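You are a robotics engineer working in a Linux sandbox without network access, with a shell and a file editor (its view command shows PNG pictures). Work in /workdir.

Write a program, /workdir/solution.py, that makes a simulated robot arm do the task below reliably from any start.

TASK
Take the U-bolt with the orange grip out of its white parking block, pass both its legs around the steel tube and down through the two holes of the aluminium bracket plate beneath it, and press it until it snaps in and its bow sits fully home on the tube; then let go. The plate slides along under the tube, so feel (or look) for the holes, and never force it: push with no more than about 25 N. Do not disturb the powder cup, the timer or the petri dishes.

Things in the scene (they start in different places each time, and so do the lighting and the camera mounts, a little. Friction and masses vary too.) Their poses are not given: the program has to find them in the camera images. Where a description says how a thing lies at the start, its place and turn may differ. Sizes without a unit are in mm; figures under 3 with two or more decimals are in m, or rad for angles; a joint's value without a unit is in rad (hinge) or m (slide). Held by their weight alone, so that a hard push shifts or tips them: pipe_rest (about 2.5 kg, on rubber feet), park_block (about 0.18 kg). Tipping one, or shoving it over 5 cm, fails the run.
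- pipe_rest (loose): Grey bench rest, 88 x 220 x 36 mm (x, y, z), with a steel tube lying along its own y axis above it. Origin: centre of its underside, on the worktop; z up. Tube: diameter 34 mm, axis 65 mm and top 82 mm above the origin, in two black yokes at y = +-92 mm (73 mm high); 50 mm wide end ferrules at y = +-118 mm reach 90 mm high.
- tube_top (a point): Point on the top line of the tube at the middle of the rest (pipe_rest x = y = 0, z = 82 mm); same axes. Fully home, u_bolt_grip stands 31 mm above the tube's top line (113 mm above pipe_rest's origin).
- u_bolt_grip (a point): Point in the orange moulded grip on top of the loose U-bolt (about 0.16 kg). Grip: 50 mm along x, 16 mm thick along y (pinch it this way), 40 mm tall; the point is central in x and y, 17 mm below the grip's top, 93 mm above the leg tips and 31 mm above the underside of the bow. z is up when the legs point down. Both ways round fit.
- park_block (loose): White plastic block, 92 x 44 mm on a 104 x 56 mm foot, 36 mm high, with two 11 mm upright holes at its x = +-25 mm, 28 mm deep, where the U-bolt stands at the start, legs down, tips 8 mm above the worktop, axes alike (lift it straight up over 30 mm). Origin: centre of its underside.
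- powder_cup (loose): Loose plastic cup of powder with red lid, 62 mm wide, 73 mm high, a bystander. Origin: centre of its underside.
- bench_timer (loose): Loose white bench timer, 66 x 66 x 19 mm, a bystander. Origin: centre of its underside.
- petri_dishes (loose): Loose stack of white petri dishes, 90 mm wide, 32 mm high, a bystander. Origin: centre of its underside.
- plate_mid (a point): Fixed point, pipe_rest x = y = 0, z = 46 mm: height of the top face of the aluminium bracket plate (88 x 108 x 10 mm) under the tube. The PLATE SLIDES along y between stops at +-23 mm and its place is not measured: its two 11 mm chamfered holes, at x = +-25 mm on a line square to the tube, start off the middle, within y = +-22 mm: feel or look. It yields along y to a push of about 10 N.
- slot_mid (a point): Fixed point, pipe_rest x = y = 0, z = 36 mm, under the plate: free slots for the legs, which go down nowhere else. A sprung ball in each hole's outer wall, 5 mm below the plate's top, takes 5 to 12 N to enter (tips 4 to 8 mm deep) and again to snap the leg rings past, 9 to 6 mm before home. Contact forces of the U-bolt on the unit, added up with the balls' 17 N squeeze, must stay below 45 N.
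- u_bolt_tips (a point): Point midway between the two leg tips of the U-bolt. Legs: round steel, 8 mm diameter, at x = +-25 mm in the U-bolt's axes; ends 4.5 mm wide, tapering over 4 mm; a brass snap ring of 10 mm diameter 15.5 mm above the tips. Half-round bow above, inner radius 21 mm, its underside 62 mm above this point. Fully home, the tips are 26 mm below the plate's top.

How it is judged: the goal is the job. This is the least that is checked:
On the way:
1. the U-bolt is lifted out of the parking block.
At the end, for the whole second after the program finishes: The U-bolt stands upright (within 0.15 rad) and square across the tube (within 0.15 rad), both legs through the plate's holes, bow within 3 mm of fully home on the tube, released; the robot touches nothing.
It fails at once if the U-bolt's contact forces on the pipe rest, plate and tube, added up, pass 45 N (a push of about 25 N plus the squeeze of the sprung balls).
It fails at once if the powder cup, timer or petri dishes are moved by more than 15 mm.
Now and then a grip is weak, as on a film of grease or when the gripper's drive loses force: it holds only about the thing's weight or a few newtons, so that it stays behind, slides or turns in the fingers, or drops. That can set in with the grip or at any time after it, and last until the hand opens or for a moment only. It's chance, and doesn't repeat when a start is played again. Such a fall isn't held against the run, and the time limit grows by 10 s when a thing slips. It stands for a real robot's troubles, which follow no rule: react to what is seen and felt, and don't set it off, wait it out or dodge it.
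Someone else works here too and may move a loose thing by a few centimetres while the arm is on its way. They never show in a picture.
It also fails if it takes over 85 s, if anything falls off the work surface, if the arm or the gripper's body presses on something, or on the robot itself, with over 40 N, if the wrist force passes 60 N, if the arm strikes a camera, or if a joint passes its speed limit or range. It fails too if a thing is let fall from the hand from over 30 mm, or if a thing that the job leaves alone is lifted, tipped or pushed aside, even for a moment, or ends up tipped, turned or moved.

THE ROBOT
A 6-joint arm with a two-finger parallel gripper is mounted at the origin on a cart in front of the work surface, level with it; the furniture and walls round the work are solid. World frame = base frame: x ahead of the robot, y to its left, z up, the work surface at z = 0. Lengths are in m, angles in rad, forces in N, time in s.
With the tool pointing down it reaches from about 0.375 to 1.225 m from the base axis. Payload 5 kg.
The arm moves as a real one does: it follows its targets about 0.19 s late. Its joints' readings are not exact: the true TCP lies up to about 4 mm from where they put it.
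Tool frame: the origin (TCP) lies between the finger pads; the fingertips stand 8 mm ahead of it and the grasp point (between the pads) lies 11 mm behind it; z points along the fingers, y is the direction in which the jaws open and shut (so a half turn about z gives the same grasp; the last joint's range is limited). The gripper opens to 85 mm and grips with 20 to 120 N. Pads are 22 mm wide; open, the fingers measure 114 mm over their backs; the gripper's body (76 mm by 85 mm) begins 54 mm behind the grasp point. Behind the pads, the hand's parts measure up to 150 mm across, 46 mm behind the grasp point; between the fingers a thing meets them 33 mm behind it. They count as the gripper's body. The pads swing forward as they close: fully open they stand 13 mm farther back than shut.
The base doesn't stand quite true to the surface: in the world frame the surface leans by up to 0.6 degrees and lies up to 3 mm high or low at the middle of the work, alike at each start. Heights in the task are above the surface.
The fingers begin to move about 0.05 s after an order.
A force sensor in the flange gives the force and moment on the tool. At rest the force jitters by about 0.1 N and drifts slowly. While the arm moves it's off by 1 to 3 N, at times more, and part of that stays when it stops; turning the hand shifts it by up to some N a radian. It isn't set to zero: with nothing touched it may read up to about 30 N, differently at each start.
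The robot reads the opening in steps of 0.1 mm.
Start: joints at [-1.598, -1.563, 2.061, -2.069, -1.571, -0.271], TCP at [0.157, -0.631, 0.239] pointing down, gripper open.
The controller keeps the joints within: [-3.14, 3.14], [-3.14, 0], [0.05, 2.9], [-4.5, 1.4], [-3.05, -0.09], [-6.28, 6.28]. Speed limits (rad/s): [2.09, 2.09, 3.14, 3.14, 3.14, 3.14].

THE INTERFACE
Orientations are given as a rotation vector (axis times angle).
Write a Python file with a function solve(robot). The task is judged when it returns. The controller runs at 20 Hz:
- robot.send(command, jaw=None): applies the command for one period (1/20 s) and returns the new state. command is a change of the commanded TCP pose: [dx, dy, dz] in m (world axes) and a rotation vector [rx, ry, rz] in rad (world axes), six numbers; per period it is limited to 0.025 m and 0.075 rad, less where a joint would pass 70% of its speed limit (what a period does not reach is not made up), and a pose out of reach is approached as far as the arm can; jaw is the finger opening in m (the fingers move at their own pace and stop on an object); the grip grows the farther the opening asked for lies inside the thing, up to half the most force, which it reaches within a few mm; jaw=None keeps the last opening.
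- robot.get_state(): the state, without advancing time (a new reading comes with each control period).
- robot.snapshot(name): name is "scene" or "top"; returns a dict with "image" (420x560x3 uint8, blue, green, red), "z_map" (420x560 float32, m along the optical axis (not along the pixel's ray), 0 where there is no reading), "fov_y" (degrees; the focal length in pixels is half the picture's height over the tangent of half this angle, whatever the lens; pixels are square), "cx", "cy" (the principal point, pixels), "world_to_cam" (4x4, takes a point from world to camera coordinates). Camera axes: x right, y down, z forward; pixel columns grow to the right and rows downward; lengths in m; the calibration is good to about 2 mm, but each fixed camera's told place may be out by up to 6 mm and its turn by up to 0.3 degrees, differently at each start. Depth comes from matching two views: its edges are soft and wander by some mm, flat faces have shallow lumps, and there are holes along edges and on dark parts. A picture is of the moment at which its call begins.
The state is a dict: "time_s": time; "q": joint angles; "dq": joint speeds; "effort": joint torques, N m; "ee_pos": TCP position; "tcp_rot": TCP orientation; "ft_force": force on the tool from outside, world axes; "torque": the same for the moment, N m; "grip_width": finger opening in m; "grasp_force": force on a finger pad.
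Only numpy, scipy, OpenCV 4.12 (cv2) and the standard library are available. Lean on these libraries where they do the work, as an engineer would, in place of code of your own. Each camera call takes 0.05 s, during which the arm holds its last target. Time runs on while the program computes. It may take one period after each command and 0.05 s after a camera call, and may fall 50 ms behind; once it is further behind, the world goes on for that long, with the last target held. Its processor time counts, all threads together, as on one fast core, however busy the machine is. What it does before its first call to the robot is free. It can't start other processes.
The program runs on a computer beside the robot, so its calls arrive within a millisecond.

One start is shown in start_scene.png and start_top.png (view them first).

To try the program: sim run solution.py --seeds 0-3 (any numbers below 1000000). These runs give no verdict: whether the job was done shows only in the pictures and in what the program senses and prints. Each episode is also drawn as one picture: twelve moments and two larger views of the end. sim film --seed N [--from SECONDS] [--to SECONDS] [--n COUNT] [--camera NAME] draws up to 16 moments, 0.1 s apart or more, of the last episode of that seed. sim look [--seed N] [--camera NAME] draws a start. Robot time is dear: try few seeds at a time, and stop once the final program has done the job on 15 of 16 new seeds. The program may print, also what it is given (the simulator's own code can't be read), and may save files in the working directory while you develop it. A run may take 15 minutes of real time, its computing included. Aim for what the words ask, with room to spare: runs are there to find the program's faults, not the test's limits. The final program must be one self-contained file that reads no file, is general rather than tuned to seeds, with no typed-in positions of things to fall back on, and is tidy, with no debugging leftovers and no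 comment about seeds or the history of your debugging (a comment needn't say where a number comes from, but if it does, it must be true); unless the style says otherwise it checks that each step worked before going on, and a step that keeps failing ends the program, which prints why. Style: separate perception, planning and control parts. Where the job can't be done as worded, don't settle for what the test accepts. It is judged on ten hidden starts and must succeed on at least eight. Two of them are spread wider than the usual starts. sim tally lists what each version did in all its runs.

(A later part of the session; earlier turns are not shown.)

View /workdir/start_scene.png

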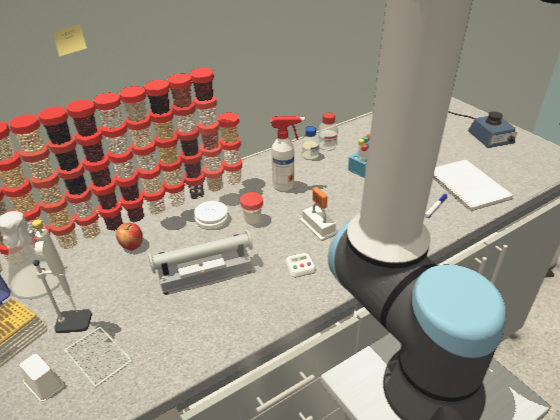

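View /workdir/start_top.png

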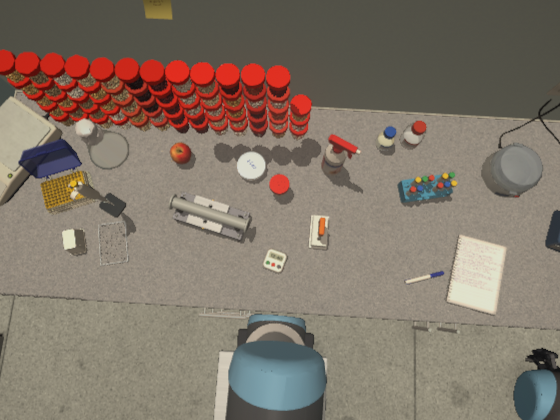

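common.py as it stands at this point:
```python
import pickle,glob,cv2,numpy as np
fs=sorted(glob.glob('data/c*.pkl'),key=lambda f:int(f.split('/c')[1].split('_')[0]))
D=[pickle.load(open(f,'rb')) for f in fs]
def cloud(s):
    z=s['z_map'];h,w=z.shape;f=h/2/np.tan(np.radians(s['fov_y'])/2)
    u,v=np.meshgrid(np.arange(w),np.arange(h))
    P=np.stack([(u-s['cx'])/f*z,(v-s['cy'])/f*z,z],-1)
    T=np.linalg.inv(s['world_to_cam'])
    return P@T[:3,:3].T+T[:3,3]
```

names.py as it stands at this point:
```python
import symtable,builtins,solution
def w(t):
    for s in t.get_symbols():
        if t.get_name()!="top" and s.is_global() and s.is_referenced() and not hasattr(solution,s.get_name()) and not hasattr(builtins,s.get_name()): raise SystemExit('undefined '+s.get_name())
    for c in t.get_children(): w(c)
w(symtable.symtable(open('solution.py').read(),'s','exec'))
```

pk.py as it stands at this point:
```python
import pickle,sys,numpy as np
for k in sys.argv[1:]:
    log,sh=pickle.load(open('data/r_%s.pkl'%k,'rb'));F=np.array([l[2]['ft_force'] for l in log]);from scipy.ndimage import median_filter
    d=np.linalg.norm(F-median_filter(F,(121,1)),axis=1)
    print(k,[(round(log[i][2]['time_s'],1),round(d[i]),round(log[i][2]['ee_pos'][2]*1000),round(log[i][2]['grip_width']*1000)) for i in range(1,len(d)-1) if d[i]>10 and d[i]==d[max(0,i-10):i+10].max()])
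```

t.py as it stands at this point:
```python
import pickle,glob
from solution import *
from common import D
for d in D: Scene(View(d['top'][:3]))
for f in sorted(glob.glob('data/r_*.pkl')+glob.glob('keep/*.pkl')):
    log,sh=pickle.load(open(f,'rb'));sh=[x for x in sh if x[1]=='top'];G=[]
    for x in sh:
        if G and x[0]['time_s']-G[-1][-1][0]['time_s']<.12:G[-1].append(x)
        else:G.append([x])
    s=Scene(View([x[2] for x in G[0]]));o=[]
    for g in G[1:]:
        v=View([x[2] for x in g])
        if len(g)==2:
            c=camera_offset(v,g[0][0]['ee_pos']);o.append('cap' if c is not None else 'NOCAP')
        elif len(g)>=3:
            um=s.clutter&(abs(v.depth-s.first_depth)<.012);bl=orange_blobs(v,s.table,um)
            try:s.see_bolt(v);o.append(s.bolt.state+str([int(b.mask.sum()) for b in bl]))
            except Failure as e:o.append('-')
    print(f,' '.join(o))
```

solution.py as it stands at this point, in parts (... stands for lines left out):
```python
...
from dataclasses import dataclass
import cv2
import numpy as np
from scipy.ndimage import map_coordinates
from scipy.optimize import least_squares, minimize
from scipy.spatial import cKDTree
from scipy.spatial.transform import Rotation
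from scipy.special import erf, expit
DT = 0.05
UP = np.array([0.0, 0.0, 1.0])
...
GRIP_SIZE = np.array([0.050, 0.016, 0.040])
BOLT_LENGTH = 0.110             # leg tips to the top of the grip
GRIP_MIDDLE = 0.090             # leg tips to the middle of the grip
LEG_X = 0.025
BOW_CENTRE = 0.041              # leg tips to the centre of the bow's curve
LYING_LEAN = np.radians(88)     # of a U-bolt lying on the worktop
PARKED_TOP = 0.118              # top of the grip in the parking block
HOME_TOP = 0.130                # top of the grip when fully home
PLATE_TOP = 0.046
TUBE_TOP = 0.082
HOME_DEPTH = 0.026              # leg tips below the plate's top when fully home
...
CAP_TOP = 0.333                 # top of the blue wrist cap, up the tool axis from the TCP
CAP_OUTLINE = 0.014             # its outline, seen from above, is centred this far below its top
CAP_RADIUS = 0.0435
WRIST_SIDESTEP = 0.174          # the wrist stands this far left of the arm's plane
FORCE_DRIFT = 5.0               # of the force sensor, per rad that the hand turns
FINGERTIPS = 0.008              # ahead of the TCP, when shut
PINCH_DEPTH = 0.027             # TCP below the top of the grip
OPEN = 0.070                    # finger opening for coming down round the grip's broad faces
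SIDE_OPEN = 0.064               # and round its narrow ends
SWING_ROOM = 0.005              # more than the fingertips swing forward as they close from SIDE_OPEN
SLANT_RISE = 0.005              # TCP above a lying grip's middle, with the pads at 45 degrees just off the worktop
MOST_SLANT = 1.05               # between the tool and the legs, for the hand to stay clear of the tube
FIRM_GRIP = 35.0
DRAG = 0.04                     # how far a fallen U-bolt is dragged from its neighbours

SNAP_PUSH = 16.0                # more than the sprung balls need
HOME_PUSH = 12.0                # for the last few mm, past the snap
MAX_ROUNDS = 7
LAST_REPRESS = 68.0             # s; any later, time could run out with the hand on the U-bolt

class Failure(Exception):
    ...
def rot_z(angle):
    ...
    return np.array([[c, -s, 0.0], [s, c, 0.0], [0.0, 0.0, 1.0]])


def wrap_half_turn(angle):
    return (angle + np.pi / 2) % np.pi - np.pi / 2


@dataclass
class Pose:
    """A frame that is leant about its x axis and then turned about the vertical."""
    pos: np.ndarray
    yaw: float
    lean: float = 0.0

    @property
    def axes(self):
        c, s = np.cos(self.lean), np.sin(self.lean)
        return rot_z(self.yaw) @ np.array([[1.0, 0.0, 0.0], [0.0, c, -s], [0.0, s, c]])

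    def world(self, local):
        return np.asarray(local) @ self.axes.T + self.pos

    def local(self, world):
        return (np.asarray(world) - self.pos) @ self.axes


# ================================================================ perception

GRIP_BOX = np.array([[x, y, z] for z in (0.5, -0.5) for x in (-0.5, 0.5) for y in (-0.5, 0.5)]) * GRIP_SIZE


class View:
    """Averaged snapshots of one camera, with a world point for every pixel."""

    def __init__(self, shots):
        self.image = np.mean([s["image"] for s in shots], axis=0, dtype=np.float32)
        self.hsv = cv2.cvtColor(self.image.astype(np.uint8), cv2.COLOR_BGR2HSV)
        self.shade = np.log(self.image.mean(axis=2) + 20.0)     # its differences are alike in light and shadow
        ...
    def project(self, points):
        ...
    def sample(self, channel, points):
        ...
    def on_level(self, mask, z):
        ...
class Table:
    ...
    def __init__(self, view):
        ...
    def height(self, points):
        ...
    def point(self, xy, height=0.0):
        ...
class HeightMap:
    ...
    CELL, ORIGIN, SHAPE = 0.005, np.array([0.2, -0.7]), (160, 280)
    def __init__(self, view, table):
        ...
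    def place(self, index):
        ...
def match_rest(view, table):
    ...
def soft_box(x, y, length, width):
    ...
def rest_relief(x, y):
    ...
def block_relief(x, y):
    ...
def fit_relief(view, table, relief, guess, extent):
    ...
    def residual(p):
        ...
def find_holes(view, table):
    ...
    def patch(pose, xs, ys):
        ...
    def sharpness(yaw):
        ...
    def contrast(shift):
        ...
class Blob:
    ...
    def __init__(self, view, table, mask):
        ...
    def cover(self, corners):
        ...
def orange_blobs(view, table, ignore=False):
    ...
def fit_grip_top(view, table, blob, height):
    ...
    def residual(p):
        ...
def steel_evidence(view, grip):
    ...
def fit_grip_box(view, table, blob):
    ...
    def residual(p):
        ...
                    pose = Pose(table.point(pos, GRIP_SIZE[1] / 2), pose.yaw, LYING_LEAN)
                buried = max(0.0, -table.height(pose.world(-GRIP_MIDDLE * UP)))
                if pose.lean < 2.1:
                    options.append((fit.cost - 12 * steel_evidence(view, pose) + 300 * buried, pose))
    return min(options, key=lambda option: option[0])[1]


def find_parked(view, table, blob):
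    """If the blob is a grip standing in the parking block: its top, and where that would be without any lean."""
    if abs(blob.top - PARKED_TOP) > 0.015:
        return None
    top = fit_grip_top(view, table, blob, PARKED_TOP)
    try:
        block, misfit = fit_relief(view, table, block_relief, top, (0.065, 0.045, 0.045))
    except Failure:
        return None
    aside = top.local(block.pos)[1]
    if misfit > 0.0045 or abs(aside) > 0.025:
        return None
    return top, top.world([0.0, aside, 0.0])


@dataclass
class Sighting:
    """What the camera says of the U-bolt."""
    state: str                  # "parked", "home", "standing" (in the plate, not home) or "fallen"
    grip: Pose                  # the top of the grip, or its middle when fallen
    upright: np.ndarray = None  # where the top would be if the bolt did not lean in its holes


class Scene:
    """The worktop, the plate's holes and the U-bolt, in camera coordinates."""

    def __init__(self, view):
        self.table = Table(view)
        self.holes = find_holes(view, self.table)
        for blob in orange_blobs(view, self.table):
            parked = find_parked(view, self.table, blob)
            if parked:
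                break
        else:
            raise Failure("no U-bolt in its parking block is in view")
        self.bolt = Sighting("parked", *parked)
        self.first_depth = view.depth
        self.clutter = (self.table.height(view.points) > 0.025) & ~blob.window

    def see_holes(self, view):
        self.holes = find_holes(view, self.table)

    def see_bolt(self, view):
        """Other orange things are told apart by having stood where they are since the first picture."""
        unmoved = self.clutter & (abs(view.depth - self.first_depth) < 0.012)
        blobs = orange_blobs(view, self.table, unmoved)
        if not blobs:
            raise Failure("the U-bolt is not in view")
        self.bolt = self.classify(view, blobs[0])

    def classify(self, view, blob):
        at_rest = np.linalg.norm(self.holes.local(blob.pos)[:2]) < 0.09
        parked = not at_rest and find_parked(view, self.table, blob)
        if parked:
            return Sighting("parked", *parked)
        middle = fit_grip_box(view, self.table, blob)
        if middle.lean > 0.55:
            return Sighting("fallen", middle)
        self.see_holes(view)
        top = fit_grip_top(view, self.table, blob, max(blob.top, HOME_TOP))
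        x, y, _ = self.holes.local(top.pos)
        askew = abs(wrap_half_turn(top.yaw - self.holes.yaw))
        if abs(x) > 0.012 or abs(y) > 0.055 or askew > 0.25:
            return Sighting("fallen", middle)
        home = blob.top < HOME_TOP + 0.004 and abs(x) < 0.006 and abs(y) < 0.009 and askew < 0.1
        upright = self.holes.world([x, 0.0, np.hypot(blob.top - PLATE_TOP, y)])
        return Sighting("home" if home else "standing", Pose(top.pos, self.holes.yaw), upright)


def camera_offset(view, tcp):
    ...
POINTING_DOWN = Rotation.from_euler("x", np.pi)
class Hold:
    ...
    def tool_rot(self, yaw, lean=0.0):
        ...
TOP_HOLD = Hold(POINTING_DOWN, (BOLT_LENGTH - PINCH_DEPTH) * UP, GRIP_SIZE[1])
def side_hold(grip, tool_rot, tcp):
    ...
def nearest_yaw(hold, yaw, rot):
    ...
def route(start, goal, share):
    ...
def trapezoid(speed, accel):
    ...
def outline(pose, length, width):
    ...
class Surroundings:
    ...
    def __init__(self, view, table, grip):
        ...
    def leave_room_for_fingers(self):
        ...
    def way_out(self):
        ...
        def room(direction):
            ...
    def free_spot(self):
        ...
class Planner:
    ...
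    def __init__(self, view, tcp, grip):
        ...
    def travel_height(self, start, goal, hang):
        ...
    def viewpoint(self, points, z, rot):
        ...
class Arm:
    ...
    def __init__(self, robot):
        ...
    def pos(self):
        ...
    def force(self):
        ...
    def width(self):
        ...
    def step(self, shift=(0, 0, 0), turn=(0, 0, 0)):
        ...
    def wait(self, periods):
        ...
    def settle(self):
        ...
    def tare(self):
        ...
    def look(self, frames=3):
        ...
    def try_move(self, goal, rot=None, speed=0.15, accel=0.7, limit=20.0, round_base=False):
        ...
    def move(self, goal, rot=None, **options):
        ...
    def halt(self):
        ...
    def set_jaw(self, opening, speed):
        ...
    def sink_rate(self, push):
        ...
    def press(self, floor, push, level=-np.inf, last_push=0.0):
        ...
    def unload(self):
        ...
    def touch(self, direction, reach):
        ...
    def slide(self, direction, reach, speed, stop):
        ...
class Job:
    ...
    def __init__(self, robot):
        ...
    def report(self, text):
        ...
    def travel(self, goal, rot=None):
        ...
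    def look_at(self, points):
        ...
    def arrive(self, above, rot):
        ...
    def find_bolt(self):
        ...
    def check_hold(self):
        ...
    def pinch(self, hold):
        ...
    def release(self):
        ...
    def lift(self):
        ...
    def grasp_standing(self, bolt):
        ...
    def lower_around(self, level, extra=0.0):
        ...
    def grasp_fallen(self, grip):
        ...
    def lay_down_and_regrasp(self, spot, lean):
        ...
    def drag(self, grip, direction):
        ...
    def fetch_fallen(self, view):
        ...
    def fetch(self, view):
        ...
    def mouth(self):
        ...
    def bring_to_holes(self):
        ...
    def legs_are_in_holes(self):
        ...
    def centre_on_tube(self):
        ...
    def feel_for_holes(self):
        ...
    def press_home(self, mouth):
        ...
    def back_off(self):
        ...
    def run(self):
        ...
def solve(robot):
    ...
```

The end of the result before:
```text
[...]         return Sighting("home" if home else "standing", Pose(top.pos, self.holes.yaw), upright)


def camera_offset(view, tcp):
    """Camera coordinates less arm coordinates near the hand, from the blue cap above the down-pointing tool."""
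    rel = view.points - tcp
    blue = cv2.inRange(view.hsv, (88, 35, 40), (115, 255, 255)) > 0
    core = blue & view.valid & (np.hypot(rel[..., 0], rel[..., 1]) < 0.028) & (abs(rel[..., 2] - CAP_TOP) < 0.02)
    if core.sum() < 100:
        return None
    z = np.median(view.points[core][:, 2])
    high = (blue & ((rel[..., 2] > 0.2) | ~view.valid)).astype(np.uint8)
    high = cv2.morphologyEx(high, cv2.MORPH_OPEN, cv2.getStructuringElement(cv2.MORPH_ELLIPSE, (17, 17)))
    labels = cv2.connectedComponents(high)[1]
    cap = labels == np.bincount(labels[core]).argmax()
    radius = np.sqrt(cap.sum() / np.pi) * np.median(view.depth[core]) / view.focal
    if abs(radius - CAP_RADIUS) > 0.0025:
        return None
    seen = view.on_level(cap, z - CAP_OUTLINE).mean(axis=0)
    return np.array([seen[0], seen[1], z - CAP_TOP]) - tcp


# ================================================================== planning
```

```bash
cd /workdir; python3 - <<'E'
s=open('solution.py').read()
def rp(a,b):
    global s
    assert s.count(a)==1,(s.count(a),a)
    s=s.replace(a,b)
a=s.index('def find_parked');b=s.index('class Scene')
s=s[:a]+'''@dataclass
class Sighting:
    """What the camera says of the U-bolt."""
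    state: str                  # "parked", "home", "standing" (in the plate, not home) or "fallen"
    grip: Pose                  # the top of the grip, or its middle when fallen
    upright: np.ndarray = None  # where the top would be if the bolt did not lean in its holes
    misfit: float = 0.0         # of the parking block beneath it


def find_parked(view, table, blob):
    """The sighting of a grip that stands in the parking block, or None if the blob is no such thing."""
    if abs(blob.top - PARKED_TOP) > 0.015:
        return None
    top = fit_grip_top(view, table, blob, PARKED_TOP)
    try:
        block, misfit = fit_relief(view, table, block_relief, top, (0.065, 0.045, 0.045))
    except Failure:
        return None
    aside = top.local(block.pos)[1]
    if misfit > 0.0065 or abs(aside) > 0.025:
        return None
    return Sighting("parked", top, top.world([0.0, aside, 0.0]), misfit)


'''+s[b:]
rp('''        for blob in orange_blobs(view, self.table):
            parked = find_parked(view, self.table, blob)
            if parked:
                break
        else:
            raise Failure("no U-bolt in its parking block is in view")
        self.bolt = Sighting("parked", *parked)
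''','''        found = [(sighting, blob) for blob in orange_blobs(view, self.table)
                 if (sighting := find_parked(view, self.table, blob))]
        if not found:
            raise Failure("no U-bolt in its parking block is in view")
        self.bolt, blob = min(found, key=lambda pair: pair[0].misfit)
''')
rp('''            return Sighting("parked", *parked)''','''            return parked''')
open('solution.py','w').write(s)
E
cat > t2.py <<'E'
import pickle,glob
from solution import *
from common import D
V=[View(d['top'][:3]) for d in D]+[View([x[2] for x in pickle.load(open(f,'rb'))[1][:3]]) for f in glob.glob('data/r_*.pkl')]
print([(round(s.bolt.grip.pos[0],2).item(),round(s.bolt.misfit*1e3,1).item()) for s in map(Scene,V)])
E
cat > faults.json <<'E'
{"18960":{"bias":[0,-0.014,0],"nbias":1,"drop":"p[1]>0.1 and p[2]<0.145"},
 "91765":{"drop":"p[1]<0.1"}}
E
python3 names.py && python3 t2.py && sim run dev.py --seeds 5,6 | grep -v drawn; python3 pk.py 18960 91765
```

```text
[(0.56, 2.7), (0.66, 3.0), (0.44, 2.6), (0.56, 3.2), (0.59, 3.3), (0.56, 2.7), (0.55, 2.8), (0.57, 3.0), (0.54, 2.3), (0.58, 2.8), (0.49, 2.7), (0.5, 2.7), (0.57, 3.4), (0.55, 2.5), (0.66, 3.2), (0.53, 3.4), (0.57, 3.0), (0.44, 2.5), (0.59, 3.2), (0.56, 2.6), (0.57, 2.8), (0.56, 3.4), (0.56, 2.6), (0.62, 3.7), (0.55, 3.0), (0.52, 3.2), (0.55, 2.8)]
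seed 5: ran (47.92 s, 1.37 s of it while the program computed)
  peaks (forces smoothed over 0.04 s; joint_speed as a share of its limit): {'wrist_N': 15.81, 'joint_speed': 0.33}
  printed:
    key 18960 {'bias': [0, -0.014, 0], 'nbias': 1, 'drop': 'p[1]>0.1 and p[2]<0.145'}
          [blob 98 px top 0.1182 parked]
      4.9 s  the U-bolt is parked at [ 0.557 -0.273  0.119]
     16.9 s  the holes are at [0.579 0.171 0.048]
    INJECT drop at 23.55 [0.581 0.171 0.145]
     25.0 s  pressed -5.7 mm deep with 14.0 N
     27.2 s  missed the holes; feeling for them
     41.1 s  pressed 20.1 mm deep with 17.4 N
          [blob 98 px top 0.1302 home]
     45.8 s  the U-bolt is home at [0.579 0.179 0.132]
     45.8 s  done; it leans 0.08 rad
seed 6: stopped at 85.00 s: out of time (85.0 s, 1.55 s of it while the program computed)
  peaks (forces smoothed over 0.04 s; joint_speed as a share of its limit): {'wrist_N': 18.28, 'joint_speed': 0.5}
  printed:
    key 91765 {'drop': 'p[1]<0.1'}
          [blob 89 px top 0.1180 parked]
      5.9 s  the U-bolt is parked at [0.555 0.206 0.121]
    INJECT drop at 14.32 [0.559 0.093 0.209]
     15.5 s  failed: the U-bolt is not between the fingers
          [blob 180 px top 0.0200 fallen]
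     17.5 s  the U-bolt is fallen at [ 0.563 -0.058  0.012]
     26.6 s  failed: no room to pinch the U-bolt; dragged it aside
          [blob 180 px top 0.0215 fallen]
     30.3 s  the U-bolt is fallen at [ 0.562 -0.019  0.012]
     63.8 s  the holes are at [ 0.553 -0.187  0.051]
     81.4 s  pressed 24.7 mm deep with 13.9 N
2 run
18960 [(24.4, 16, 137, 15), (25.1, 15, 137, 15), (41.1, 16, 112, 15)]
91765 [(24.6, 12, 26, 0), (41.7, 10, 9, 49), (51.6, 21, 9, 49), (56.1, 12, 9, 64), (81.5, 12, 113, 49)]
```

```bash
cd /workdir; cat > faults.json <<'E'
{"18960":{"drop":"p[1]>0.1 and c[1]<-0.002"},
 "91765":{"drop":"p[1]<-0.15 and c[1]>0.0002 and p[1]>-0.2"}}
E
sim run dev.py --seeds 5,6 | grep -v drawn; python3 pk.py 18960 91765; cp data/r_18960.pkl keep/as1.pkl; cp data/r_91765.pkl keep/as2.pkl
```

```text
seed 5: ran (32.2 s, 1.55 s of it while the program computed)
  peaks (forces smoothed over 0.04 s; joint_speed as a share of its limit): {'wrist_N': 11.58, 'joint_speed': 0.36}
  printed:
    key 18960 {'drop': 'p[1]>0.1 and c[1]<-0.002'}
          [blob 98 px top 0.1185 parked]
      4.8 s  the U-bolt is parked at [ 0.557 -0.273  0.119]
    INJECT drop at 14.99 [0.583 0.182 0.202]
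     16.5 s  failed: the U-bolt is not between the fingers
          [blob 89 px top 0.1296 standing]
     18.5 s  the U-bolt is standing at [0.576 0.175 0.132]
     25.8 s  pressed 25.9 mm deep with 10.2 N
          [blob 109 px top 0.1291 home]
     30.1 s  the U-bolt is home at [0.578 0.184 0.132]
     30.1 s  done; it leans 0.03 rad
seed 6: ran (39.56 s, 1.31 s of it while the program computed)
  peaks (forces smoothed over 0.04 s; joint_speed as a share of its limit): {'wrist_N': 11.76, 'joint_speed': 0.45}
  printed:
    key 91765 {'drop': 'p[1]<-0.15 and c[1]>0.0002 and p[1]>-0.2'}
          [blob 89 px top 0.1177 parked]
      5.9 s  the U-bolt is parked at [0.555 0.206 0.121]
     18.0 s  the holes are at [ 0.553 -0.187  0.051]
     33.2 s  pressed 26.3 mm deep with 12.8 N
          [blob 87 px top 0.1294 home]
     37.4 s  the U-bolt is home at [ 0.552 -0.191  0.135]
     37.4 s  done; it leans 0.04 rad
2 run
18960 [(25.9, 12, 106, 15)]
91765 [(33.3, 12, 103, 15)]
```

```bash
cd /workdir; echo '{"18960":{"drop":"p[1]>0.135 and t>17"}}' > faults.json
sim run dev.py --seeds 5 | grep -v drawn; python3 pk.py 18960; sed -n '/^class Arm/,$p' solution.py
```

```text
seed 5: ran (38.15 s, 2.0 s of it while the program computed)
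  peaks (forces smoothed over 0.04 s; joint_speed as a share of its limit): {'wrist_N': 13.18, 'joint_speed': 0.33}
  printed:
    key 18960 {'drop': 'p[1]>0.135 and t>17'}
          [blob 98 px top 0.1183 parked]
      4.9 s  the U-bolt is parked at [ 0.557 -0.273  0.119]
     16.9 s  the holes are at [0.581 0.185 0.048]
    INJECT drop at 18.75 [0.582 0.146 0.205]
     20.2 s  failed: the U-bolt is not between the fingers
          [blob 97 px top 0.1374 standing]
     22.4 s  the U-bolt is standing at [0.577 0.18  0.139]
     31.7 s  pressed 27.7 mm deep with 12.9 N
          [blob 107 px top 0.1287 home]
     36.0 s  the U-bolt is home at [0.578 0.186 0.132]
     36.0 s  done; it leans 0.01 rad
1 run
18960 [(31.7, 12, 104, 15)]
class Arm:
    """Motion, force and gripper primitives. `target` and `rot` follow the commanded TCP pose."""

    def __init__(self, robot):
        self.robot = robot
        self.state = robot.get_state()
        self.target = self.pos.copy()
        self.rot = Rotation.from_rotvec(self.state["tcp_rot"])
        self.jaw = min(self.width, 0.085)
        self.zero = np.array(self.state["ft_force"])

    @property
    def pos(self):
        return np.asarray(self.state["ee_pos"])

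    @property
    def force(self):
        return self.state["ft_force"] - self.zero

    @property
    def width(self):
        return self.state["grip_width"]

    def step(self, shift=(0, 0, 0), turn=(0, 0, 0)):
        self.state = self.robot.send(np.r_[shift, turn], jaw=self.jaw)
        self.target = self.target + shift
        self.rot = Rotation.from_rotvec(turn) * self.rot

    def wait(self, periods):
        """Stand still; returns the mean force."""
        readings = []
        for _ in range(periods):
            self.step()
            readings.append(self.force)
        return np.mean(readings, axis=0)

    def settle(self):
        for _ in range(12):
            if np.linalg.norm(self.pos - self.target) < 0.0005:
                return
            self.step()
        if np.linalg.norm(self.pos - self.target) > 0.004:
            self.target, self.rot = self.pos.copy(), Rotation.from_rotvec(self.state["tcp_rot"])
            raise Failure("the arm did not reach its target")

    def tare(self):
        self.settle()
        self.zero = self.zero + self.wait(4)

    def look(self, frames=3):
        self.settle()
        return View([self.robot.snapshot("top") for _ in range(frames)])

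    def try_move(self, goal, rot=None, speed=0.15, accel=0.7, limit=20.0, round_base=False):
        """Move to the goal; stops and returns False if the force changes by more than `limit`."""
        start, before = self.target, self.force
        turn = np.zeros(3) if rot is None else (rot * self.rot.inv()).as_rotvec()
        length, angle = np.linalg.norm(goal - start) + 1e-6, np.linalg.norm(turn) + 1e-6
        share = trapezoid(min(speed / length, 1.1 / angle), min(accel / length, 2.5 / angle))
        path = route(start, goal, share) if round_base else start + np.outer(share, goal - start)
        for point, done, part in zip(path, share, np.diff(share, prepend=0.0)):
            self.step(point - self.target, turn * part)
            if np.linalg.norm(self.force - before) > limit + FORCE_DRIFT * angle * done:
                self.halt()
                return False
        return True

    def move(self, goal, rot=None, **options):
        if not self.try_move(goal, rot, **options):
            raise Failure("the hand met something on its way")

    def halt(self):
        """Take back the part of the command that the arm has not yet followed."""
        for _ in range(3):
            behind = self.pos - self.target
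            self.step(behind * min(1.0, 0.024 / (np.linalg.norm(behind) + 1e-9)))
            if np.linalg.norm(behind) < 0.024:
                break

    def set_jaw(self, opening, speed):
        """Move the fingers until they stop; the hand rises if their swing presses them on to something."""
        periods = int(abs(opening - self.jaw) / speed / DT) + 1
        for self.jaw in np.linspace(self.jaw, opening, periods + 1)[1:]:
            self.step(0.00004 * max(0.0, self.force[2] - 5.0) * UP)
        self.wait(2)
        for _ in range(20):
            before = self.width
            self.step()
            if abs(self.width - before) < 0.00015:
                break

    def sink_rate(self, push):
        """Downward speed that brings the upward contact force to `push` without overshooting much."""
        return np.clip(0.0003 * (push - self.force[2]), -0.01, 0.005)

    def press(self, floor, push, level=-np.inf, last_push=0.0):
        """Sink under force control, yielding sideways, with `last_push` in place of `push` below `level`.

        Returns True when something stops the hand, False when it gets down to `floor`.
        """
        heights = []
        while self.pos[2] > floor:
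            heights.append(self.pos[2])
            most = push if self.pos[2] > level else last_push
            stalled = len(heights) > 7 and heights[-7] - heights[-1] < 0.0003
            if (stalled and self.force[2] > most - 2.5) or len(heights) > 400:
                return True
            side = np.sign(self.force[:2]) * np.clip(abs(self.force[:2]) - 0.6, 0, 6) * 0.0005
            self.step(np.r_[side, -self.sink_rate(most)] * DT)
        return False

    def unload(self):
        """Ease off until the hand barely presses down."""
        for _ in range(20):
            if self.force[2] < 5:
                break
            self.step(0.000015 * self.force[2] * UP)
        self.wait(3)

    def touch(self, direction, reach):
        """Feel along a direction; returns where the hand met resistance, or None."""
        start = self.target
        while (self.target - start) @ direction < reach:
            self.step(0.006 * DT * direction)
            if self.force @ direction < -2.5:
                place = self.pos
                self.step((place - self.target) @ direction * direction)
                return place
        return None

    def slide(self, direction, reach, speed, stop):
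        """Slide with a light downward push; returns True if `stop(support, resistance)` ends it early."""
        start = self.target
        while (self.target - start) @ direction < reach:
            self.step((speed * direction - self.sink_rate(5.0) * UP) * DT)
            if stop(self.force[2], -self.force @ direction):
                return True
        return False


# ====================================================================== task

class Job:
    """The steps of the task. `hold` is None while the hand is empty; arm = camera coordinates - `offset`."""

    def __init__(self, robot):
        self.arm = Arm(robot)
        view = self.arm.look()
        self.scene = Scene(view)
        self.planner = Planner(view, self.arm.pos, self.scene.bolt.grip)
        self.hold = None
        self.fumbled = False
        self.offset = np.zeros(3)
        self.search_area = outline(self.scene.bolt.grip, 0.14, 0.14)

    def report(self, text):
        print(f"{self.arm.state['time_s']:5.1f} s  {text}")

    # ---- moving and looking

    def travel(self, goal, rot=None):
        """Go at a safe height to the goal or to a place above it."""
        arm = self.arm
        hang = self.hold.tcp[2] + 0.01 if self.hold else 0.01
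        z = max(self.planner.travel_height(arm.target, goal, hang), goal[2])
        if arm.target[2] < z - 0.005:
            arm.move(np.r_[arm.target[:2], z])
        arm.move(np.r_[goal[:2], z], rot, speed=0.25 if self.hold else 0.4, round_base=True)
        self.check_hold()

    def look_at(self, points):
        """Step aside until the camera sees the points, and take a picture."""
        self.travel(self.planner.viewpoint(points, self.arm.target[2], self.arm.rot))
        return self.arm.look()

    def arrive(self, above, rot):
        """Go over a place of work and, if the wrist cap faces up, match the camera to the arm there.

        The look that decides the work comes after this, as things may be moved while the arm is on its way.
        """
        self.travel(above, rot)
        self.arm.move(above)
        if rot.apply(UP)[2] < -0.999:
            offset = camera_offset(self.arm.look(2), self.arm.pos)
            if offset is None:
                self.report("the wrist cap is not in view; keeping the last camera offset")
            else:
                self.offset = offset

    def find_bolt(self):
        """Look where the U-bolt should be; if it is not there, the next look covers more ground."""
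        area = self.search_area
        self.search_area = area + 0.7 * (area - area.mean(axis=0))
        view = self.look_at(area)
        self.scene.see_bolt(view)
        bolt = self.scene.bolt
        self.search_area = outline(bolt.grip, 0.14, 0.26 if bolt.state != "parked" else 0.14)
        self.report(f"the U-bolt is {bolt.state} at {np.round(bolt.grip.pos, 3)}")
        return view

    # ---- grasping

    def check_hold(self):
        if self.hold is None:
            return
        below_hand = outline(Pose(self.scene.table.point(self.arm.pos, PLATE_TOP), 0.0), 0.14, 0.26)
        if abs(self.arm.width - self.hold.width) > 0.004:
            self.hold = None
            self.search_area = np.vstack([self.search_area, below_hand])
            raise Failure("the U-bolt is not between the fingers")
        self.search_area = below_hand

    def pinch(self, hold):
        """Close on the grip; open a little and close again if the fingers report a feeble force."""
        arm = self.arm
        for retries_left in (2, 1, 0):
            arm.set_jaw(hold.width - 0.008, speed=0.03)
            self.hold = hold
            self.check_hold()
            if arm.state["grasp_force"] > FIRM_GRIP or not retries_left:
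                return
            self.report(f"the grip is weak ({arm.state['grasp_force']:.0f} N); gripping again")
            arm.set_jaw(hold.width + 0.012, speed=0.06)

    def release(self):
        """Let go and draw back along the tool."""
        arm = self.arm
        arm.unload()
        arm.set_jaw(arm.width + 0.002, speed=0.02)
        arm.set_jaw(OPEN, speed=0.1)
        self.hold = None
        arm.move(arm.target - 0.05 * arm.rot.apply(UP))

    def lift(self):
        self.arm.move(self.arm.target + 0.05 * UP, speed=0.06, accel=0.3, limit=12.0)
        self.arm.wait(3)
        self.check_hold()

    def grasp_standing(self, bolt):
        """Come down round the grip, draw it upright in its holes and pinch it."""
        arm = self.arm
        top, upright = bolt.grip.pos - self.offset, bolt.upright - self.offset
        arm.jaw = OPEN
        self.travel(top + 0.02 * UP, TOP_HOLD.tool_rot(bolt.grip.yaw))
        arm.move(top + 0.018 * UP)
        arm.move(top + 0.005 * UP, speed=0.05, limit=5.0)
        arm.move(top - 0.005 * UP, speed=0.012, limit=4.0)      # a finger would land on a misplaced grip here
        arm.move(np.r_[top[:2], upright[2] - PINCH_DEPTH], speed=0.04, limit=5.0)
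        arm.jaw = 0.042
        arm.move(upright - PINCH_DEPTH * UP, speed=0.03, limit=12.0)
        arm.tare()
        self.pinch(TOP_HOLD)

    def lower_around(self, level, extra=0.0):
        """Sink the open fingers to `level`, or as near to what lies beneath as lets them swing shut.

        They feel `extra` farther down for it. Returns True if they met something.
        """
        arm = self.arm
        arm.tare()
        met = not (arm.try_move(np.r_[arm.target[:2], level], speed=0.010, limit=2.5)
                   and arm.try_move(np.r_[arm.target[:2], level - SWING_ROOM - extra], speed=0.0035, limit=2.5))
        arm.wait(3)
        arm.move(np.r_[arm.target[:2], arm.pos[2] + SWING_ROOM])
        arm.settle()
        return met

    def grasp_fallen(self, grip):
        """Pinch the narrow ends of the grip from straight above, and lift."""
        arm = self.arm
        grip = Pose(grip.pos - self.offset, grip.yaw, grip.lean)
        rot = TOP_HOLD.tool_rot(wrap_half_turn(grip.yaw + np.pi / 2))
        arm.jaw = SIDE_OPEN
        self.travel(grip.pos, rot)
        arm.move(grip.pos + 0.045 * UP, limit=8.0)
        arm.move(grip.pos + 0.016 * UP, speed=0.02, limit=3.0)
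        self.lower_around(grip.pos[2])
        self.pinch(side_hold(grip, rot, arm.pos))
        self.lift()

    def lay_down_and_regrasp(self, spot, lean):
        """Lay the U-bolt flat and pinch it again at a slant, from which the hand can stand it up."""
        arm, hold = self.arm, self.hold
        flat = Pose(spot + GRIP_SIZE[1] / 2 * UP, np.pi, LYING_LEAN)
        tcp = flat.world(hold.tcp - GRIP_MIDDLE * UP)
        self.travel(tcp, hold.tool_rot(flat.yaw, lean))
        arm.move(tcp + 0.06 * UP, hold.tool_rot(flat.yaw, flat.lean))
        arm.move(tcp + 0.010 * UP, speed=0.06, limit=6.0)
        arm.tare()
        arm.try_move(tcp - 0.012 * UP, speed=0.008, limit=2.5)
        self.check_hold()
        self.hold = None
        arm.set_jaw(SIDE_OPEN, speed=0.05)
        slant = Rotation.from_euler("x", -np.pi / 4) * TOP_HOLD.tool_rot(nearest_yaw(TOP_HOLD, np.pi / 2, arm.rot))
        arm.move(arm.target + 0.012 * UP)
        arm.move(flat.pos + 0.011 * UP, slant, limit=8.0)
        if not self.lower_around(flat.pos[2] + SLANT_RISE, extra=0.008):
            raise Failure("the fingers did not find the worktop")
        flat.pos[2] = arm.pos[2] - SLANT_RISE
        self.pinch(side_hold(flat, slant, arm.pos))
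        self.lift()

    def drag(self, grip, direction):
        """Draw a fallen U-bolt along the worktop with the shut fingertips on its grip."""
        arm = self.arm
        top = np.r_[grip.pos[:2], grip.world(GRIP_BOX)[:, 2].max() + FINGERTIPS] - self.offset
        arm.jaw = 0.0
        self.travel(top, TOP_HOLD.tool_rot(wrap_half_turn(np.arctan2(direction[1], direction[0]))))
        arm.move(top + 0.02 * UP, limit=8.0)
        arm.tare()
        arm.try_move(top + 0.003 * UP, speed=0.010, limit=2.5)
        if arm.press(top[2] - 0.012, 8.0):
            arm.slide(direction, DRAG, 0.02, lambda support, resistance: resistance > 15.0)

    def fetch_fallen(self, view):
        """Pick up a fallen U-bolt in a hold from which it can be stood up, or first drag it clear."""
        grip = self.scene.bolt.grip
        around = Surroundings(view, self.scene.table, grip)
        if self.fumbled or not around.leave_room_for_fingers():
            self.fumbled = False
            self.drag(grip, around.way_out())
            raise Failure("no room to pinch the U-bolt; dragged it aside")
        spot = around.free_spot() if grip.lean > MOST_SLANT else None
        self.fumbled = True
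        self.grasp_fallen(grip)
        self.fumbled = False
        if spot is not None:
            self.lay_down_and_regrasp(spot - self.offset, grip.lean)

    def fetch(self, view):
        """Get the U-bolt into the hand, and out of wherever it is unless it stands in the plate."""
        bolt = self.scene.bolt
        if bolt.state == "fallen":
            self.fetch_fallen(view)
        else:
            self.grasp_standing(bolt)
            if bolt.state == "parked":
                self.lift()

    # ---- inserting

    def mouth(self):
        """The TCP's place and turn that put the leg tips at the top of the holes."""
        holes = self.scene.holes
        holes = Pose(holes.pos - self.offset, nearest_yaw(self.hold, holes.yaw, self.arm.rot))
        return holes.world(self.hold.tcp), self.hold.tool_rot(holes.yaw)

    def bring_to_holes(self):
        """Carry the U-bolt over the tube and lower it to the plate; returns the TCP's place at the mouth."""
        arm, scene = self.arm, self.scene
        clear = (TUBE_TOP - PLATE_TOP + 0.035) * UP
        mouth, rot = self.mouth()
        self.arrive(mouth + clear, rot)
        scene.see_holes(self.look_at(outline(scene.holes, 0.11, 0.26)))
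        mouth, rot = self.mouth()
        self.report(f"the holes are at {np.round(scene.holes.pos, 3)}")
        self.travel(mouth + clear, rot)
        arm.move(mouth + clear - 0.025 * UP, speed=0.04, limit=6.0)
        arm.tare()
        self.check_hold()
        if self.hold is TOP_HOLD:
            arm.try_move(mouth + 0.001 * UP, speed=0.010, limit=3.0)
        elif arm.try_move(mouth + 0.008 * UP, speed=0.010, limit=3.0):
            self.centre_on_tube()       # a slanted hand cannot be matched to the camera
        return mouth

    def legs_are_in_holes(self):
        """Legs in the holes resist a light push along the tube; legs resting on the plate do not."""
        arm = self.arm
        arm.unload()
        eased = arm.target + 0.001 * UP
        arm.move(eased)
        caught = arm.touch(self.scene.holes.axes[:, 1], 0.007) is not None
        arm.move(eased, speed=0.02)
        return caught

    def centre_on_tube(self):
        """Touch the tube with either leg and go to the middle."""
        arm = self.arm
        across = self.scene.holes.axes[:, 0]
        sides = [arm.touch(across, 0.012), arm.touch(-across, 0.018)]
        if any(side is None for side in sides):
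            raise Failure("the legs do not straddle the tube")
        arm.move(np.mean(sides, axis=0), speed=0.02)
        arm.tare()

    def feel_for_holes(self):
        """From just above the plate, slide the tips over it along the tube until they drop."""
        arm = self.arm
        along = self.scene.holes.axes[:, 1]
        arm.move(arm.target + 0.001 * UP)
        self.centre_on_tube()
        if not arm.press(arm.pos[2] - 0.004, 6.0):
            return
        for direction, reach in ((along, 0.011), (-along, 0.022)):
            if arm.slide(direction, reach, 0.007, lambda support, resistance: support < 1.0 or resistance > 6.0):
                return
        raise Failure("no holes to be felt in the plate")

    def press_home(self, mouth):
        """Press until the bow stops on the tube. `mouth` is the TCP with the tips at the top of the holes."""
        arm = self.arm
        home = mouth[2] - HOME_DEPTH
        near_home = home + 0.0035
        searched = regripped = False
        while True:
            self.check_hold()
            stopped = arm.press(home - 0.006, SNAP_PUSH, near_home, HOME_PUSH)
            self.check_hold()
            self.report(f"pressed {(mouth[2] - arm.pos[2]) * 1000:.1f} mm deep with {arm.force[2]:.1f} N")
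            if stopped and arm.pos[2] < near_home and not regripped:
                return
            if not stopped and not regripped and self.hold is TOP_HOLD:
                self.report("the grip slides in the fingers; gripping again")
                regripped = True
                arm.set_jaw(0.028, speed=0.05)
                arm.move(arm.target + 0.012 * UP)
                self.pinch(TOP_HOLD)
            elif self.legs_are_in_holes():
                return
            elif searched:
                raise Failure("the legs do not enter the holes")
            else:
                self.report("missed the holes; feeling for them")
                searched = True
                self.feel_for_holes()

    # ---- the whole job

    def back_off(self):
        """Get clear after a failed step, keeping hold of the U-bolt if it is still in the hand."""
        arm = self.arm
        if self.hold is None and arm.jaw > 0:
            arm.jaw = OPEN
            arm.wait(8)
        arm.try_move(np.r_[arm.target[:2], max(arm.target[2], 0.17)], speed=0.08)

    def run(self):
        """Look, and carry on from wherever the U-bolt is, until it is seen to be home."""
        scene = self.scene
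        self.arrive(scene.bolt.grip.pos + 0.035 * UP, TOP_HOLD.tool_rot(scene.bolt.grip.yaw))
        pressed = False
        for _ in range(MAX_ROUNDS):
            try:
                in_plate = False
                if self.hold is None:
                    view = self.find_bolt()
                    if scene.bolt.state == "home":
                        lean = abs(scene.holes.local(scene.bolt.grip.pos)[1]) / (HOME_TOP - PLATE_TOP)
                        self.report(f"done; it leans {lean:.2f} rad")
                        return
                    if pressed and self.arm.state["time_s"] > LAST_REPRESS:
                        break
                    in_plate = scene.bolt.state == "standing"
                    self.fetch(view)
                self.press_home(self.mouth()[0] if in_plate else self.bring_to_holes())
                self.release()
                pressed = True
            except Failure as failure:
                self.report(f"failed: {failure}")
                self.back_off()
        raise Failure("out of tries or time before the U-bolt was seen to be home")


def solve(robot):
    try:
        Job(robot).run()
    except Failure as failure:
        print(f"Stopped: {failure}")
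```

```bash
cd /workdir; python3 - <<'E'
s=open('solution.py').read()
def rp(a,b):
    global s
    assert s.count(a)==1,(s.count(a),a)
    s=s.replace(a,b)
rp('''        for self.jaw in np.linspace(self.jaw, opening, periods + 1)[1:]:
''','''        for jaw in np.linspace(self.jaw, opening, periods + 1)[1:]:
            self.jaw = jaw
''')
rp("self.force @ direction < -2.5","self.force @ direction < -3.2")
rp('''    def check_hold(self):
''','''    def check_hold(self):
        """Fail if the fingers have closed past the U-bolt; keeps track of where it would have fallen."""
''')
rp('''    def tare(self):
''','''    def tare(self):
        """Take the present force, at rest, as zero."""
''')
rp('''    def settle(self):
''','''    def settle(self):
        """Wait for the arm to catch up with its target."""
''')
rp('''    def classify(self, view, blob):
''','''    def classify(self, view, blob):
        """Tell from the grip's place, height and lean what state the U-bolt is in."""
''')
rp("FIRM_GRIP = 35.0\n","FIRM_GRIP = 35.0                # least pad force of a sound pinch\n")
open('solution.py','w').write(s)
E
python3 names.py && awk 'length>120' solution.py; sim run solution.py --seeds 1000-1007 | grep -v drawn
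```

```text
seed 1000: ran (39.13 s, 1.27 s of it while the program computed)
  peaks (forces smoothed over 0.04 s; joint_speed as a share of its limit): {'wrist_N': 17.68, 'joint_speed': 0.34}; upsets: ['pipe_rest was moved 30 mm at 13.8 s']
  printed:
      4.9 s  the U-bolt is parked at [ 0.635 -0.28   0.122]
     17.7 s  the holes are at [0.506 0.231 0.052]
     32.1 s  pressed 22.2 mm deep with 18.0 N
     37.1 s  the U-bolt is home at [0.506 0.235 0.137]
     37.1 s  done; it leans 0.03 rad
seed 1001: ran (39.78 s, 1.18 s of it while the program computed)
  peaks (forces smoothed over 0.04 s; joint_speed as a share of its limit): {'wrist_N': 12.18, 'joint_speed': 0.49}; upsets: ['pipe_rest was moved 31 mm at 16.9 s']
  printed:
      5.6 s  the U-bolt is parked at [0.475 0.157 0.123]
     11.4 s  the grip is weak (5 N); gripping again
     19.1 s  the holes are at [ 0.545 -0.29   0.05 ]
     33.7 s  pressed 25.8 mm deep with 13.2 N
     37.8 s  the U-bolt is home at [ 0.546 -0.294  0.134]
     37.8 s  done; it leans 0.04 rad
seed 1002: ran (41.67 s, 1.42 s of it while the program computed)
  peaks (forces smoothed over 0.04 s; joint_speed as a share of its limit): {'wrist_N': 13.33, 'joint_speed': 0.31}
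  printed:
      6.2 s  the U-bolt is parked at [ 0.66  -0.273  0.125]
     20.5 s  the holes are at [0.562 0.147 0.052]
     35.2 s  pressed 26.2 mm deep with 13.7 N
     39.5 s  the U-bolt is home at [0.562 0.145 0.137]
     39.5 s  done; it leans 0.02 rad
seed 1003: ran (38.82 s, 1.22 s of it while the program computed)
  peaks (forces smoothed over 0.04 s; joint_speed as a share of its limit): {'wrist_N': 12.32, 'joint_speed': 0.47}; upsets: ['pipe_rest was moved 34 mm at 1.8 s']
  printed:
      6.0 s  the U-bolt is parked at [0.546 0.254 0.116]
     18.1 s  the holes are at [ 0.441 -0.144  0.043]
     32.5 s  pressed 26.4 mm deep with 13.5 N
     36.8 s  the U-bolt is home at [ 0.44  -0.143  0.127]
     36.8 s  done; it leans 0.01 rad
seed 1004: ran (39.53 s, 1.12 s of it while the program computed)
  peaks (forces smoothed over 0.04 s; joint_speed as a share of its limit): {'wrist_N': 12.29, 'joint_speed': 0.47}; upsets: ['pipe_rest was moved 32 mm at 5.5 s']
  printed:
      6.0 s  the U-bolt is parked at [0.521 0.21  0.112]
     18.8 s  the holes are at [ 0.586 -0.17   0.041]
     33.3 s  pressed 25.5 mm deep with 13.2 N
     37.5 s  the U-bolt is home at [ 0.585 -0.174  0.127]
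     37.5 s  done; it leans 0.04 rad
seed 1005: ran (38.96 s, 1.21 s of it while the program computed)
  peaks (forces smoothed over 0.04 s; joint_speed as a share of its limit): {'wrist_N': 13.29, 'joint_speed': 0.46}
  printed:
      6.0 s  the U-bolt is parked at [0.549 0.242 0.117]
     18.0 s  the holes are at [ 0.428 -0.203  0.047]
     32.7 s  pressed 25.8 mm deep with 14.8 N
     36.9 s  the U-bolt is home at [ 0.429 -0.207  0.132]
     36.9 s  done; it leans 0.04 rad
seed 1006: ran (39.23 s, 1.28 s of it while the program computed)
  peaks (forces smoothed over 0.04 s; joint_speed as a share of its limit): {'wrist_N': 13.61, 'joint_speed': 0.35}; upsets: ['pipe_rest was moved 27 mm at 14.6 s']
  printed:
      5.2 s  the U-bolt is parked at [ 0.609 -0.161  0.123]
     17.9 s  the holes are at [0.531 0.211 0.051]
     32.8 s  pressed 26.0 mm deep with 14.5 N
     37.1 s  the U-bolt is home at [0.53  0.21  0.135]
     37.1 s  done; it leans 0.02 rad
seed 1007: ran (39.07 s, 1.27 s of it while the program computed)
  peaks (forces smoothed over 0.04 s; joint_speed as a share of its limit): {'wrist_N': 11.57, 'joint_speed': 0.41}; upsets: ['pipe_rest was moved 19 mm at 13.6 s']
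  printed:
      5.2 s  the U-bolt is parked at [ 0.459 -0.105  0.117]
     17.5 s  the holes are at [0.47  0.293 0.043]
     32.6 s  pressed 26.3 mm deep with 13.4 N
     37.0 s  the U-bolt is home at [0.468 0.287 0.128]
     37.0 s  done; it leans 0.09 rad
8 run
```

```bash
cd /workdir; sim run solution.py --seeds 1008-1015 | grep -v drawn; python3 - <<'E'
import cv2,glob,numpy as np,os
ims=[]
for s in range(1000,1016):
    f=max(glob.glob('pics/film_*_%d.png'%s),key=os.path.getmtime);im=cv2.imread(f)[675:]
    t=cv2.resize(im[140:320,130:490],None,fx=1.35,fy=1.35,interpolation=cv2.INTER_CUBIC);cv2.putText(t,str(s),(4,16),0,.55,(0,255,255),2);ims.append(t)
cv2.imwrite('m.png',np.vstack([np.hstack(ims[i:i+4]) for i in range(0,16,4)]))
E
sim tally
```

View /workdir/m.png

```text
seed 1008: ran (37.57 s, 1.22 s of it while the program computed)
  peaks (forces smoothed over 0.04 s; joint_speed as a share of its limit): {'wrist_N': 12.96, 'joint_speed': 0.35}; upsets: ['pipe_rest was moved 19 mm at 13.5 s']
  printed:
      4.9 s  the U-bolt is parked at [ 0.457 -0.209  0.114]
     16.7 s  the holes are at [0.553 0.132 0.042]
     31.3 s  pressed 24.6 mm deep with 13.5 N
     35.6 s  the U-bolt is home at [0.554 0.128 0.126]
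     35.6 s  done; it leans 0.05 rad
seed 1009: ran (39.52 s, 1.22 s of it while the program computed)
  peaks (forces smoothed over 0.04 s; joint_speed as a share of its limit): {'wrist_N': 12.02, 'joint_speed': 0.44}; upsets: ['pipe_rest was moved 32 mm at 4.9 s']
  printed:
      5.7 s  the U-bolt is parked at [0.514 0.109 0.121]
     18.5 s  the holes are at [ 0.596 -0.199  0.05 ]
     33.4 s  pressed 25.6 mm deep with 13.6 N
     37.5 s  the U-bolt is home at [ 0.595 -0.201  0.135]
     37.5 s  done; it leans 0.02 rad
seed 1010: ran (39.47 s, 1.17 s of it while the program computed)
  peaks (forces smoothed over 0.04 s; joint_speed as a share of its limit): {'wrist_N': 11.75, 'joint_speed': 0.36}
  printed:
      5.6 s  the U-bolt is parked at [ 0.615 -0.11   0.121]
     18.2 s  the holes are at [0.597 0.314 0.048]
     33.2 s  pressed 26.0 mm deep with 12.6 N
     37.5 s  the U-bolt is home at [0.598 0.309 0.132]
     37.5 s  done; it leans 0.05 rad
seed 1011: ran (39.02 s, 1.22 s of it while the program computed)
  peaks (forces smoothed over 0.04 s; joint_speed as a share of its limit): {'wrist_N': 13.65, 'joint_speed': 0.4}; upsets: ['pipe_rest was moved 32 mm at 14.1 s']
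  printed:
      4.8 s  the U-bolt is parked at [ 0.511 -0.258  0.123]
     17.4 s  the holes are at [0.399 0.166 0.052]
     32.7 s  pressed 25.5 mm deep with 14.1 N
     37.0 s  the U-bolt is home at [0.4   0.169 0.136]
     37.0 s  done; it leans 0.03 rad
seed 1012: ran (38.69 s, 1.19 s of it while the program computed)
  peaks (forces smoothed over 0.04 s; joint_speed as a share of its limit): {'wrist_N': 12.55, 'joint_speed': 0.43}
  printed:
      6.0 s  the U-bolt is parked at [0.652 0.206 0.117]
     17.6 s  the holes are at [ 0.602 -0.101  0.046]
     32.5 s  pressed 25.6 mm deep with 13.3 N
     36.7 s  the U-bolt is home at [ 0.602 -0.104  0.13 ]
     36.7 s  done; it leans 0.03 rad
seed 1013: ran (38.88 s, 1.13 s of it while the program computed)
  peaks (forces smoothed over 0.04 s; joint_speed as a share of its limit): {'wrist_N': 12.05, 'joint_speed': 0.49}; upsets: ['pipe_rest was moved 30 mm at 15.0 s']
  printed:
      5.6 s  the U-bolt is parked at [0.458 0.126 0.122]
     17.9 s  the holes are at [ 0.55  -0.285  0.05 ]
     32.8 s  pressed 25.7 mm deep with 13.3 N
     36.9 s  the U-bolt is home at [ 0.55  -0.287  0.136]
     36.9 s  done; it leans 0.02 rad
seed 1014: ran (39.36 s, 1.26 s of it while the program computed)
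  peaks (forces smoothed over 0.04 s; joint_speed as a share of its limit): {'wrist_N': 12.46, 'joint_speed': 0.32}
  printed:
      4.8 s  the U-bolt is parked at [ 0.539 -0.289  0.121]
     18.0 s  the holes are at [0.496 0.33  0.05 ]
     32.9 s  pressed 25.5 mm deep with 13.2 N
     37.3 s  the U-bolt is home at [0.495 0.333 0.134]
     37.3 s  done; it leans 0.03 rad
seed 1015: ran (39.53 s, 1.18 s of it while the program computed)
  peaks (forces smoothed over 0.04 s; joint_speed as a share of its limit): {'wrist_N': 11.79, 'joint_speed': 0.33}; upsets: ['pipe_rest was moved 29 mm at 14.3 s']
  printed:
      4.8 s  the U-bolt is parked at [ 0.491 -0.248  0.12 ]
     17.8 s  the holes are at [0.551 0.3   0.049]
     33.2 s  pressed 26.6 mm deep with 13.0 N
     37.5 s  the U-bolt is home at [0.551 0.303 0.134]
     37.5 s  done; it leans 0.03 rad
8 run
version 1, cap.py: 12 runs, on seeds 0-11; peak wrist force 0 N, highest fall 0 mm, largest shift of a thing to be left alone 0 mm
version 2, ex.py: 2 runs, on seeds 0-1; peak wrist force 1 N, highest fall 0 mm, largest shift of a thing to be left alone 0 mm
version 3, dev.py: 2 runs, on seeds 0-1; peak wrist force 23 N, highest fall 0 mm, largest shift of a thing to be left alone 0 mm
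version 4, dev.py: 8 runs, on seeds 0-7; peak wrist force 18 N, highest fall 0 mm, largest shift of a thing to be left alone 0 mm
version 5, dev.py: 4 runs, on seeds 1,3,5,7; peak wrist force 17 N, highest fall 134 mm, largest shift of a thing to be left alone 3 mm
version 6, dev.py: 14 runs, on seeds 0-7; peak wrist force 61 N, highest fall 101 mm, largest shift of a thing to be left alone 2 mm
version 7, dev.py: 17 runs, on seeds 0,2,4-7,20-26; peak wrist force 30 N, highest fall 100 mm, largest shift of a thing to be left alone 9 mm
version 8, solution.py as it stands: 16 runs, on seeds 1000-1015; peak wrist force 18 N, highest fall 0 mm, largest shift of a thing to be left alone 0 mm
```

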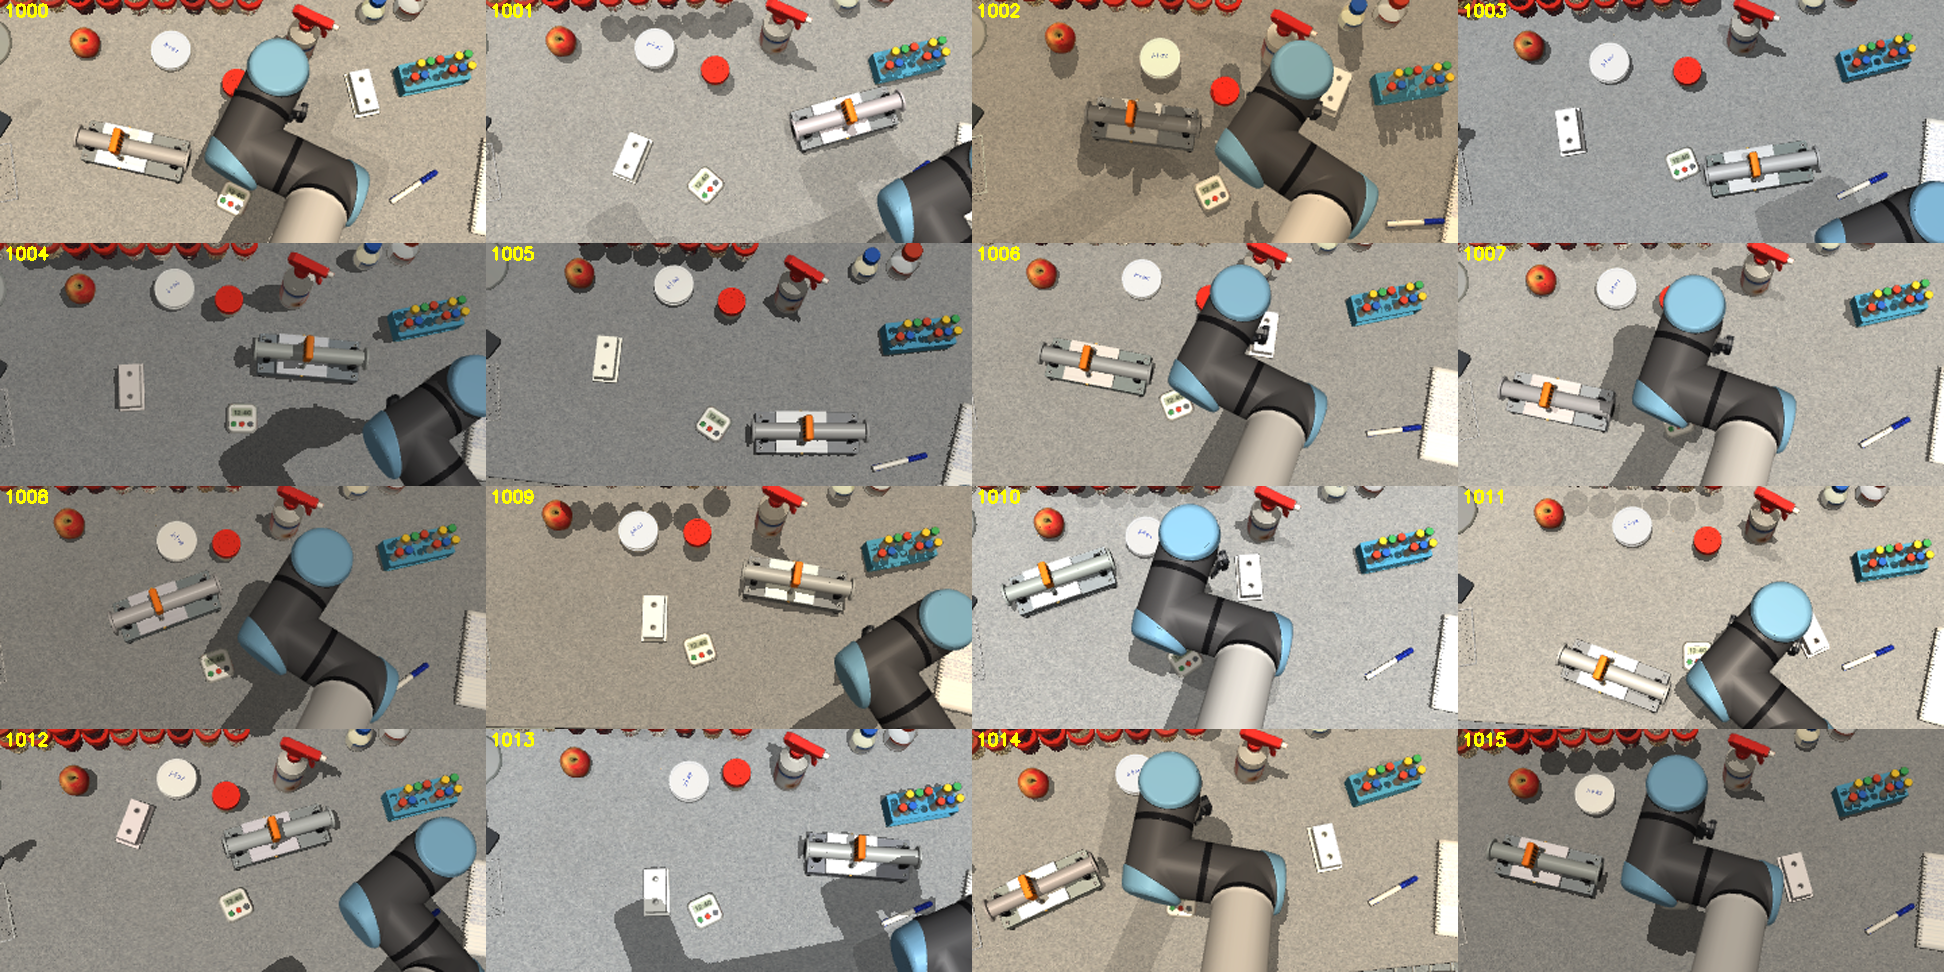

